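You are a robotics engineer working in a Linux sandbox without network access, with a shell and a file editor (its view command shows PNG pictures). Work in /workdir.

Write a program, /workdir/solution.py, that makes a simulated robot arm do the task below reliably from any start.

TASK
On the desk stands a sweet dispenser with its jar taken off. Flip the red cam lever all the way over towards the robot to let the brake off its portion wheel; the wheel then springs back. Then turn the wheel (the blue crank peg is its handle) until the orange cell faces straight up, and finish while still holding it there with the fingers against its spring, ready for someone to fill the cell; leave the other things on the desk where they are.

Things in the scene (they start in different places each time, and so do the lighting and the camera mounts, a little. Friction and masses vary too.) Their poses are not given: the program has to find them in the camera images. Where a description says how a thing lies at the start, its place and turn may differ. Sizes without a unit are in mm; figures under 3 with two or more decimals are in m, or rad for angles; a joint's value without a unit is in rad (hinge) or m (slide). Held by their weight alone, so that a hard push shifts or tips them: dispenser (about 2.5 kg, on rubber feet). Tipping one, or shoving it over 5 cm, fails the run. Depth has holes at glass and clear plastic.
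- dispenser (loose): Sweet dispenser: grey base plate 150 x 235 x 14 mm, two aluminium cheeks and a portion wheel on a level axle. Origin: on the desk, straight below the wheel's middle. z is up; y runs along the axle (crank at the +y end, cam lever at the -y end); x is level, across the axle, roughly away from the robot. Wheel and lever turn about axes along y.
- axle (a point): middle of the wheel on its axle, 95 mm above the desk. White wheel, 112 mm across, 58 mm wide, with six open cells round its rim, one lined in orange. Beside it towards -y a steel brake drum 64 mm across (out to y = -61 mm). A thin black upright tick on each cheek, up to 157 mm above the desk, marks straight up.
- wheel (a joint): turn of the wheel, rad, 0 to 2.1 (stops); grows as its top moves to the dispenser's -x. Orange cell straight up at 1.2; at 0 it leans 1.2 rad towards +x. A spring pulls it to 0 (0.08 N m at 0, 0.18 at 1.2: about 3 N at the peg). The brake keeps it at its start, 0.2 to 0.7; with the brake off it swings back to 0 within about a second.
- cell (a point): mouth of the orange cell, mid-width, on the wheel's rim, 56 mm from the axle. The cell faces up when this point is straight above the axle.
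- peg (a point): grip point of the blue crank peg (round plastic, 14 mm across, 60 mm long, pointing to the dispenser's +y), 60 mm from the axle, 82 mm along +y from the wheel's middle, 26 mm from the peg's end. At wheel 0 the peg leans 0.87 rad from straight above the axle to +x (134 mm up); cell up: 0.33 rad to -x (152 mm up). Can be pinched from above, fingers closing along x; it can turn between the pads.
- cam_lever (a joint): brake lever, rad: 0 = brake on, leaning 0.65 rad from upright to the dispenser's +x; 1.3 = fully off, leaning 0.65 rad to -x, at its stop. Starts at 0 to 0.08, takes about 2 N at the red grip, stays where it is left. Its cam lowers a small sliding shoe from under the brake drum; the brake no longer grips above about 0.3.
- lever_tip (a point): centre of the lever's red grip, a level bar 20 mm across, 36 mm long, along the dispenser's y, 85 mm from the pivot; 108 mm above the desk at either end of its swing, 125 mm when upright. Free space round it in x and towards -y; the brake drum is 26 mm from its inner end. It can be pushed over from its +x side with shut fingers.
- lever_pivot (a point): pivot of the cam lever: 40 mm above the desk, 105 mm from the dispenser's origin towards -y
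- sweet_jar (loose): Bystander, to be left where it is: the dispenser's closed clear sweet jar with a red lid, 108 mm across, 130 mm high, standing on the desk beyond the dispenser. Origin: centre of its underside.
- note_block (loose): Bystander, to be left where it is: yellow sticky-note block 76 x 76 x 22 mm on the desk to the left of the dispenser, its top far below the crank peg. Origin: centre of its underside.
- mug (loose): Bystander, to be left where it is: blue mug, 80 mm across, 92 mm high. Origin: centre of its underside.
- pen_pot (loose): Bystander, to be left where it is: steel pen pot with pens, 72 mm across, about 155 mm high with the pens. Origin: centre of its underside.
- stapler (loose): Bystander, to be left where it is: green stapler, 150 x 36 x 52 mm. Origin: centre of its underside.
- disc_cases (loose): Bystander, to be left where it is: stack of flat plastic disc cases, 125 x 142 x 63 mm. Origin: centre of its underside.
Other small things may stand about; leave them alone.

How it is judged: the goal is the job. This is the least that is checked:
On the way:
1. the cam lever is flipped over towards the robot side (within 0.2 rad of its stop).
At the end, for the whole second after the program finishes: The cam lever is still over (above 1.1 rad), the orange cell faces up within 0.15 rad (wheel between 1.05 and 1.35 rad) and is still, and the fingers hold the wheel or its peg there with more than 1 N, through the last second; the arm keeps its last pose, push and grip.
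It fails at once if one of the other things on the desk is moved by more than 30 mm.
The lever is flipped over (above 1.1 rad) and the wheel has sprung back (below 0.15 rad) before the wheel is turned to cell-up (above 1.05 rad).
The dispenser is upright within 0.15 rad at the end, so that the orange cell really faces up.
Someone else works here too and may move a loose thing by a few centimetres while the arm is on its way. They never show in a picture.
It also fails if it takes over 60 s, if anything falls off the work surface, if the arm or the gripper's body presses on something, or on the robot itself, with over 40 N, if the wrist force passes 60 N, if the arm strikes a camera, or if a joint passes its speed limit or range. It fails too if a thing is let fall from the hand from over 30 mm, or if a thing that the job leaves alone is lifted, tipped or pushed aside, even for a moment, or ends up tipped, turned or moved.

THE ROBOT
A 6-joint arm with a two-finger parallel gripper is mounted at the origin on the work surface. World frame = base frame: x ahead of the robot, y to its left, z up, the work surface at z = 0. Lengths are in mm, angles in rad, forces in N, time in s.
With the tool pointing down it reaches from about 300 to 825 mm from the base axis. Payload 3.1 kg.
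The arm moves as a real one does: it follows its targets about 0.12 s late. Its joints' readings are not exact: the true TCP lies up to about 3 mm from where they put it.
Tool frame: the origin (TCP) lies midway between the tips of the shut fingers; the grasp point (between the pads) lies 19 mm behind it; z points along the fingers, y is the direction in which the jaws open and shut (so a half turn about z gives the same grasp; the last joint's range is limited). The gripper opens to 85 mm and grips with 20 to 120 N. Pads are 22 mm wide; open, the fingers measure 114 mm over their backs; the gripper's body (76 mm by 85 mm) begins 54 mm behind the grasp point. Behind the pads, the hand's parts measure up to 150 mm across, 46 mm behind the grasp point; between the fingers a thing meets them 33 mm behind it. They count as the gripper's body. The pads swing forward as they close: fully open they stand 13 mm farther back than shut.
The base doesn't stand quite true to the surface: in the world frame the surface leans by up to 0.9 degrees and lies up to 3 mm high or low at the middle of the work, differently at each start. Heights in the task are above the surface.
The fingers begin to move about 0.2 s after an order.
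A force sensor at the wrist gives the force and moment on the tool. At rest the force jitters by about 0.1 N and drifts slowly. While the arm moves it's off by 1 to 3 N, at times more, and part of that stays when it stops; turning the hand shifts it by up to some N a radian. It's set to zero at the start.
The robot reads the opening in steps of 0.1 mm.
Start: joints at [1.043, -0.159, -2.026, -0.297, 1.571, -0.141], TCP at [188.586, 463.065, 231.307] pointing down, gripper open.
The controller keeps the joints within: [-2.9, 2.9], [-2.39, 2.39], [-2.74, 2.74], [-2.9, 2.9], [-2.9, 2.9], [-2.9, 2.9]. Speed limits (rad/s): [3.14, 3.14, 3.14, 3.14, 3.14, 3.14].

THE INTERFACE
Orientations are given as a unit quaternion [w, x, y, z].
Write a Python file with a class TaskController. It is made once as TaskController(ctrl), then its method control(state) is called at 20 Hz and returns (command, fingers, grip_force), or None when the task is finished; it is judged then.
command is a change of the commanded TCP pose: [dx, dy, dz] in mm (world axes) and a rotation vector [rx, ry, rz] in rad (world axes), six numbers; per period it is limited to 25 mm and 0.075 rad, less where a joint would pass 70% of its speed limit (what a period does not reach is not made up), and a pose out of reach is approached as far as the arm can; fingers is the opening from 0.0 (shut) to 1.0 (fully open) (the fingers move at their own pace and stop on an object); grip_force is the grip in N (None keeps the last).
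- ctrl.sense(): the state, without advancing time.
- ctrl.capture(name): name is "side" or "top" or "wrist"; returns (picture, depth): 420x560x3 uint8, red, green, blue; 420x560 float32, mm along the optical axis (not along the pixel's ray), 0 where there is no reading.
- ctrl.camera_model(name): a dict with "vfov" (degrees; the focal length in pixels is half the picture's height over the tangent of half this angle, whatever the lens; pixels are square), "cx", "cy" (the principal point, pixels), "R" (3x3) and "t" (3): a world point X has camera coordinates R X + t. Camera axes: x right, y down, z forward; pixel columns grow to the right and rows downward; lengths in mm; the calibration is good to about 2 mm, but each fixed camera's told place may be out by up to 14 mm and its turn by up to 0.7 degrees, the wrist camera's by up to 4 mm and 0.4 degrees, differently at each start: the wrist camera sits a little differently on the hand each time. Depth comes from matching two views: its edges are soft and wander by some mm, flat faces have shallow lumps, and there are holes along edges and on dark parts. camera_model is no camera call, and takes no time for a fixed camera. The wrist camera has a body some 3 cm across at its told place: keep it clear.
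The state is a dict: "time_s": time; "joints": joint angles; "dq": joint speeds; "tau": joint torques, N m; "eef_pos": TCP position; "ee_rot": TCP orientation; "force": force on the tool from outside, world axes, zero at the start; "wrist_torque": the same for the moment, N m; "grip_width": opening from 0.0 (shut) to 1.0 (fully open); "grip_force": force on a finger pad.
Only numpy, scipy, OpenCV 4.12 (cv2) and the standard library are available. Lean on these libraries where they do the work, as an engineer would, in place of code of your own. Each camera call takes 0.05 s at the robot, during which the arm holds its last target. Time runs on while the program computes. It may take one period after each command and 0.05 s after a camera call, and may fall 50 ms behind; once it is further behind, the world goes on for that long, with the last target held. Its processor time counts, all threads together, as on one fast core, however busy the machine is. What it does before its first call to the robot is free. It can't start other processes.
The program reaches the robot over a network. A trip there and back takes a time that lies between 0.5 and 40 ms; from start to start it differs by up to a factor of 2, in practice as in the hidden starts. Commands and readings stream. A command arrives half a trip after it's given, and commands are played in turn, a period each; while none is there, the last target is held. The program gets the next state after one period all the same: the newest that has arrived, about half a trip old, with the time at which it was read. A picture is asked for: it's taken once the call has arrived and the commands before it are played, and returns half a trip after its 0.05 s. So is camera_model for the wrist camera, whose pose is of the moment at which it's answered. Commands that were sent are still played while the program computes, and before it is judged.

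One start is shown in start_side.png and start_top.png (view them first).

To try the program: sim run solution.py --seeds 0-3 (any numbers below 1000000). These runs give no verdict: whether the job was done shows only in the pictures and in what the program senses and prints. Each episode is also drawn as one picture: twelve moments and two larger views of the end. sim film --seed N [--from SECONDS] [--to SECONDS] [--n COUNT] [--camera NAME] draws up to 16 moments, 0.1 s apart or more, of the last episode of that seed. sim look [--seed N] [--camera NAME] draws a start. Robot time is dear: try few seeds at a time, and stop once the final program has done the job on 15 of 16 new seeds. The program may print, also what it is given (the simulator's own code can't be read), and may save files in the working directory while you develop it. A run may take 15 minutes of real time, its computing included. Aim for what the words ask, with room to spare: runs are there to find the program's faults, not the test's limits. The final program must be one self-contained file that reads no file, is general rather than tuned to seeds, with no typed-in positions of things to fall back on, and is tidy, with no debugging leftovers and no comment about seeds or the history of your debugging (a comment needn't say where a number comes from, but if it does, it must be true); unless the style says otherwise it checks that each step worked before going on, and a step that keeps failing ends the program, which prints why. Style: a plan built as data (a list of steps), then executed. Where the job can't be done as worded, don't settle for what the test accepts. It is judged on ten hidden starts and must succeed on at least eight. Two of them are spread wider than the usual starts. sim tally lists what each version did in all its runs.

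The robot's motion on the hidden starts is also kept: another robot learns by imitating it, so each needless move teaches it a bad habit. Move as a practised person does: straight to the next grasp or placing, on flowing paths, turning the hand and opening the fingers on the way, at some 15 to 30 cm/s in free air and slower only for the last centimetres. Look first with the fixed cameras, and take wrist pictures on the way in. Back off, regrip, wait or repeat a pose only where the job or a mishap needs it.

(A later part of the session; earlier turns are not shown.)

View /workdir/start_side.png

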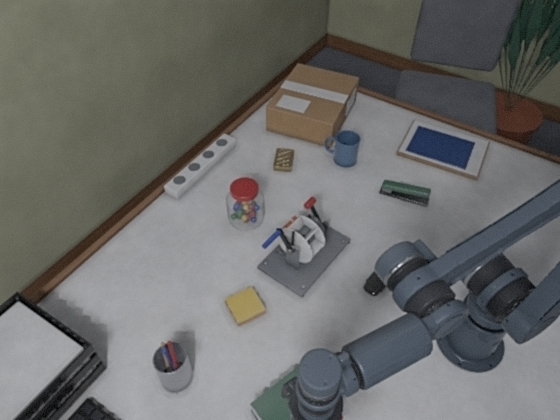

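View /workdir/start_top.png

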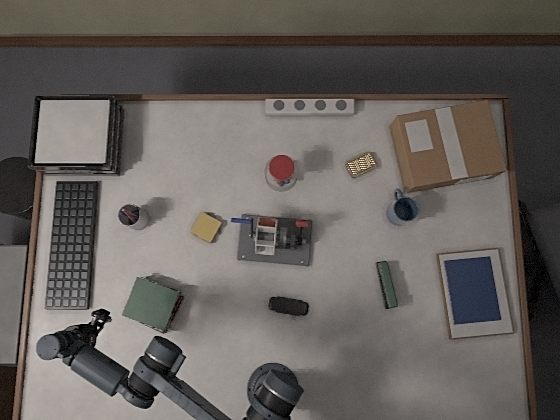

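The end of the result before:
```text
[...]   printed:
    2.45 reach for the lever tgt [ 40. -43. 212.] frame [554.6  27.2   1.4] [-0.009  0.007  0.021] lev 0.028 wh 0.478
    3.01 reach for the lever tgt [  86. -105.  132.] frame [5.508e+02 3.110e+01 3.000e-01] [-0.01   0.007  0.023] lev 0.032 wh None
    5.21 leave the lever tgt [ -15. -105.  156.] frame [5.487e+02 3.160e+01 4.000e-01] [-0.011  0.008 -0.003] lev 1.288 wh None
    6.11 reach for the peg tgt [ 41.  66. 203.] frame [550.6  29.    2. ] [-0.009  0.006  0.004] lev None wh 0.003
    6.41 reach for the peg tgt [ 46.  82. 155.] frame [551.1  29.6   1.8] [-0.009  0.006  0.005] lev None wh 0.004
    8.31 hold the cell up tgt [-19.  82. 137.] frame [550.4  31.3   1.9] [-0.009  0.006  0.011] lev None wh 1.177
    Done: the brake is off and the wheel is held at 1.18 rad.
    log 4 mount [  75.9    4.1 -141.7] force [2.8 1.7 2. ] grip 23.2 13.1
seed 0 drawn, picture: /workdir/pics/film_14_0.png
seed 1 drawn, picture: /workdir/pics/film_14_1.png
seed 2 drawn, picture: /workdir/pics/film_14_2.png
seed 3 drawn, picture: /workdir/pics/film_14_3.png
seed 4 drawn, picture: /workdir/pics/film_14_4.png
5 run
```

```bash
cd /workdir; sed -i "s/k=len(os.listdir('logs'))/k=int(abs(s.frame.pos[0]*7919+s.frame.pos[1]*1e4))%900+100/" tail.txt; sed -i "s/^import pickle, os/import pickle, os; np.set_printoptions(suppress=True)/" tail.txt
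sed -i "s/        if c is None:/        if len(s.L)==1: print('survey',s.frame.pos.round(),s.frame.rot.as_rotvec().round(2))\n        if c is None:/" tail.txt
cat solution.py tail.txt > dev.py; sim run dev.py --seeds 1,6-11
```

```text
seed 1: ran (9.67 s)
  peaks (forces smoothed over 0.04 s; joint_speed as a share of its limit): {'wrist_N': 13.79, 'joint_speed': 0.39}
  printed:
    survey [648. 173.   0.] [0.   0.   0.06]
    2.41 reach for the lever tgt [ 30. -48. 213.] frame [654.5 145.4  -1.2] [-0.006  0.01   0.135] lev -0.012 wh 0.341
    2.96 reach for the lever tgt [  86. -105.  134.] frame [655.  146.1  -2.3] [-0.006  0.01   0.144] lev 0.041 wh None
    5.11 leave the lever tgt [ -15. -105.  157.] frame [654.3 146.7  -2. ] [-0.007  0.01   0.124] lev 1.286 wh None
    6.01 reach for the peg tgt [ 41.  67. 203.] frame [655.3 147.   -2. ] [-0.006  0.01   0.132] lev None wh 0.007
    6.32 reach for the peg tgt [ 46.  82. 155.] frame [656.  145.8  -1.1] [-0.006  0.01   0.132] lev None wh 0.006
    8.22 hold the cell up tgt [-19.  82. 137.] frame [655.5 146.9  -0.9] [-0.006  0.01   0.131] lev None wh 1.202
    Done: the brake is off and the wheel is held at 1.20 rad.
    log 627 mount [  75.9    6.7 -141.7] force [ 5.3  1.9 -7.1] grip 23.0 13.1
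seed 6: ran (9.73 s)
  peaks (forces smoothed over 0.04 s; joint_speed as a share of its limit): {'wrist_N': 10.46, 'joint_speed': 0.24}
  printed:
    survey [520.  76.   0.] [ 0.    0.   -0.28]
    2.46 reach for the lever tgt [ 35. -54. 212.] frame [528.5  69.4   6.5] [-0.005  0.009 -0.274] lev 0.06 wh 0.654
    3.02 reach for the lever tgt [  86. -105.  131.] frame [524.7  74.2   5.8] [-0.006  0.01  -0.269] lev 0.06 wh None
    5.17 leave the lever tgt [ -15. -105.  157.] frame [524.4  75.5   6.2] [-0.006  0.01  -0.298] lev 1.29 wh None
    6.07 reach for the peg tgt [ 41.  67. 203.] frame [524.7  73.8   7. ] [-0.004  0.009 -0.288] lev None wh 0.0
    6.37 reach for the peg tgt [ 46.  82. 155.] frame [525.1  73.8   6.8] [-0.005  0.009 -0.287] lev None wh 0.005
    8.28 hold the cell up tgt [-19.  82. 137.] frame [525.5  75.5   7. ] [-0.004  0.009 -0.283] lev None wh 1.196
    Done: the brake is off and the wheel is held at 1.20 rad.
    log 805 mount [  75.9    3.1 -141.7] force [ 2.4 -4.2 -1. ] grip 23.2 12.9
seed 7: ran (9.72 s)
  peaks (forces smoothed over 0.04 s; joint_speed as a share of its limit): {'wrist_N': 6.91, 'joint_speed': 0.39}
  printed:
    survey [517.  18.   0.] [ 0.    0.   -0.01]
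    2.45 reach for the lever tgt [ 44. -42. 212.] frame [515.6  18.1   3. ] [ 0.003 -0.011  0.063] lev 0.014 wh 0.33
    3.01 reach for the lever tgt [  86. -105.  132.] frame [514.2  20.4   1.7] [ 0.003 -0.011  0.07 ] lev 0.081 wh None
    5.16 leave the lever tgt [ -15. -105.  157.] frame [512.4  21.3   2. ] [ 0.002 -0.01   0.042] lev 1.291 wh None
    6.06 reach for the peg tgt [ 41.  67. 203.] frame [514.3  18.6   3.5] [ 0.004 -0.012  0.045] lev None wh 0.006
    6.36 reach for the peg tgt [ 46.  82. 155.] frame [515.   19.7   3.6] [ 0.003 -0.012  0.045] lev None wh 0.01
    8.26 hold the cell up tgt [-19.  82. 137.] frame [513.9  21.4   3.9] [ 0.004 -0.012  0.05 ] lev None wh 1.163
    Done: the brake is off and the wheel is held at 1.16 rad.
    log 116 mount [  75.9    5.2 -141.7] force [2.1 3.3 2.1] grip 23.2 12.9
seed 8: ran (9.12 s)
  peaks (forces smoothed over 0.04 s; joint_speed as a share of its limit): {'wrist_N': 8.4, 'joint_speed': 0.4}
  printed:
    survey [474. 191.   0.] [0.  0.  0.6]
    1.85 reach for the lever tgt [ 60. -35. 215.] frame [481.6 196.3  -0.3] [-0.004 -0.003  0.605] lev None wh 0.605
    2.41 reach for the lever tgt [  86. -105.  132.] frame [478.2 198.1  -1.1] [-0.005 -0.002  0.614] lev 0.039 wh None
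    4.56 leave the lever tgt [ -15. -105.  157.] frame [476.2 196.6  -0.3] [-0.005 -0.002  0.593] lev 1.286 wh None
    5.46 reach for the peg tgt [ 41.  67. 203.] frame [478.3 196.5   0.6] [-0.004 -0.003  0.6  ] lev None wh 0.003
    5.76 reach for the peg tgt [ 46.  82. 155.] frame [477.9 197.5   0.6] [-0.004 -0.003  0.592] lev None wh 0.018
    7.66 hold the cell up tgt [-19.  82. 137.] frame [476.9 197.8   1.1] [-0.003 -0.003  0.595] lev None wh 1.179
    Done: the brake is off and the wheel is held at 1.18 rad.
    log 838 mount [  75.9    5.4 -141.7] force [0.2 5.1 2.4] grip 23.2 13.1
seed 9: ran (9.97 s)
  peaks (forces smoothed over 0.04 s; joint_speed as a share of its limit): {'wrist_N': 6.74, 'joint_speed': 0.41}
  printed:
    survey [594. -43.   0.] [0.   0.   0.45]
    2.75 reach for the lever tgt [ 61. -31. 210.] frame [592.9 -44.1  -1.5] [-0.005  0.008  0.475] lev None wh 0.524
    3.31 reach for the lever tgt [  86. -105.  132.] frame [586.8 -43.   -1.5] [-0.005  0.009  0.482] lev 0.085 wh None
    5.41 leave the lever tgt [ -15. -105.  158.] frame [584.5 -43.8  -1.1] [-0.005  0.01   0.462] lev 1.288 wh None
    6.31 reach for the peg tgt [ 41.  67. 203.] frame [587.  -44.5  -0.7] [-0.004  0.008  0.462] lev None wh 0.006
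    6.61 reach for the peg tgt [ 46.  82. 155.] frame [587.2 -44.   -0.7] [-0.004  0.008  0.461] lev None wh 0.011
    8.51 hold the cell up tgt [-19.  82. 137.] frame [586.6 -43.2  -0.3] [-0.005  0.008  0.466] lev None wh 1.191
    Done: the brake is off and the wheel is held at 1.19 rad.
    log 784 mount [  75.9    2.3 -141.7] force [0.5 4.2 1. ] grip 23.2 13.1
seed 10: ran (9.92 s)
  peaks (forces smoothed over 0.04 s; joint_speed as a share of its limit): {'wrist_N': 9.11, 'joint_speed': 0.24}
  printed:
    survey [521. -67.   0.] [ 0.    0.   -0.34]
    2.70 reach for the lever tgt [ 33. -48. 211.] frame [520.5 -79.6  -3.4] [-0.     0.011 -0.305] lev 0.006 wh 0.429
    3.26 reach for the lever tgt [  86. -105.  132.] frame [519.6 -77.1  -3.3] [-0.001  0.012 -0.306] lev 0.024 wh None
    5.36 leave the lever tgt [ -15. -105.  158.] frame [518.5 -76.   -2.9] [-0.001  0.012 -0.311] lev 1.29 wh None
    6.26 reach for the peg tgt [ 41.  67. 203.] frame [520.  -78.   -2.8] [-0.001  0.011 -0.318] lev None wh 0.021
    6.56 reach for the peg tgt [ 46.  82. 155.] frame [520.5 -77.1  -2.5] [-0.001  0.011 -0.32 ] lev None wh 0.021
    8.46 hold the cell up tgt [-19.  82. 137.] frame [521.  -75.9  -2.1] [ 0.     0.01  -0.317] lev None wh 1.189
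    Done: the brake is off and the wheel is held at 1.19 rad.
    log 211 mount [  75.9    6.5 -141.7] force [3.  0.3 0.8] grip 23.0 13.1
seed 11: ran (14.18 s)
  peaks (forces smoothed over 0.04 s; joint_speed as a share of its limit): {'wrist_N': 6.44, 'joint_speed': 0.34}
  printed:
    survey [541.  80.   0.] [ 0.    0.   -0.11]
    2.36 reach for the lever tgt [ 41. -51. 211.] frame [561.   74.8  -6.4] [-0.011 -0.015 -0.002] lev 0.069 wh 0.25
    2.86 reach for the lever tgt [  86. -105.  137.] frame [558.3  75.6  -7.7] [-0.012 -0.015  0.   ] lev 0.082 wh None
    4.96 leave the lever tgt [ -15. -105.  159.] frame [557.   76.4  -6.4] [-0.012 -0.014 -0.005] lev 1.29 wh None
    5.86 reach for the peg tgt [ 42.  67. 203.] frame [559.4  75.8  -6.4] [-0.011 -0.016 -0.009] lev None wh 0.015
    Failed to reach for the peg: the hand met a force of 15 N.
    7.02 reach for the lever tgt [ 69. -33. 206.] frame [559.1  74.6  -7. ] [-0.01  -0.016 -0.01 ] lev 1.288 wh 0.016
    7.52 reach for the lever tgt [  86. -105.  133.] frame [557.5  75.5  -7.7] [-0.012 -0.015 -0.004] lev 1.291 wh None
    9.62 leave the lever tgt [ -15. -105.  158.] frame [557.   76.7  -6.4] [-0.012 -0.015 -0.007] lev 1.291 wh None
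    10.53 reach for the peg tgt [ 41.  67. 203.] frame [559.   75.6  -6.4] [-0.011 -0.016 -0.009] lev None wh 0.012
    10.82 reach for the peg tgt [ 46.  82. 155.] frame [558.9  76.2  -6.4] [-0.01  -0.016 -0.012] lev None wh 0.009
    12.72 hold the cell up tgt [-19.  82. 137.] frame [558.6  77.4  -5.4] [-0.01  -0.016 -0.009] lev None wh 1.165
    Done: the brake is off and the wheel is held at 1.17 rad.
    log 109 mount [  75.9    3.3 -141.7] force [ 2.2 -1.2  3. ] grip 23.0 13.1
seed 1 drawn, picture: /workdir/pics/film_21_1.png
seed 6 drawn, picture: /workdir/pics/film_21_6.png
seed 7 drawn, picture: /workdir/pics/film_21_7.png
seed 8 drawn, picture: /workdir/pics/film_21_8.png
seed 9 drawn, picture: /workdir/pics/film_21_9.png
seed 10 drawn, picture: /workdir/pics/film_21_10.png
seed 11 drawn, picture: /workdir/pics/film_21_11.png
7 run
```

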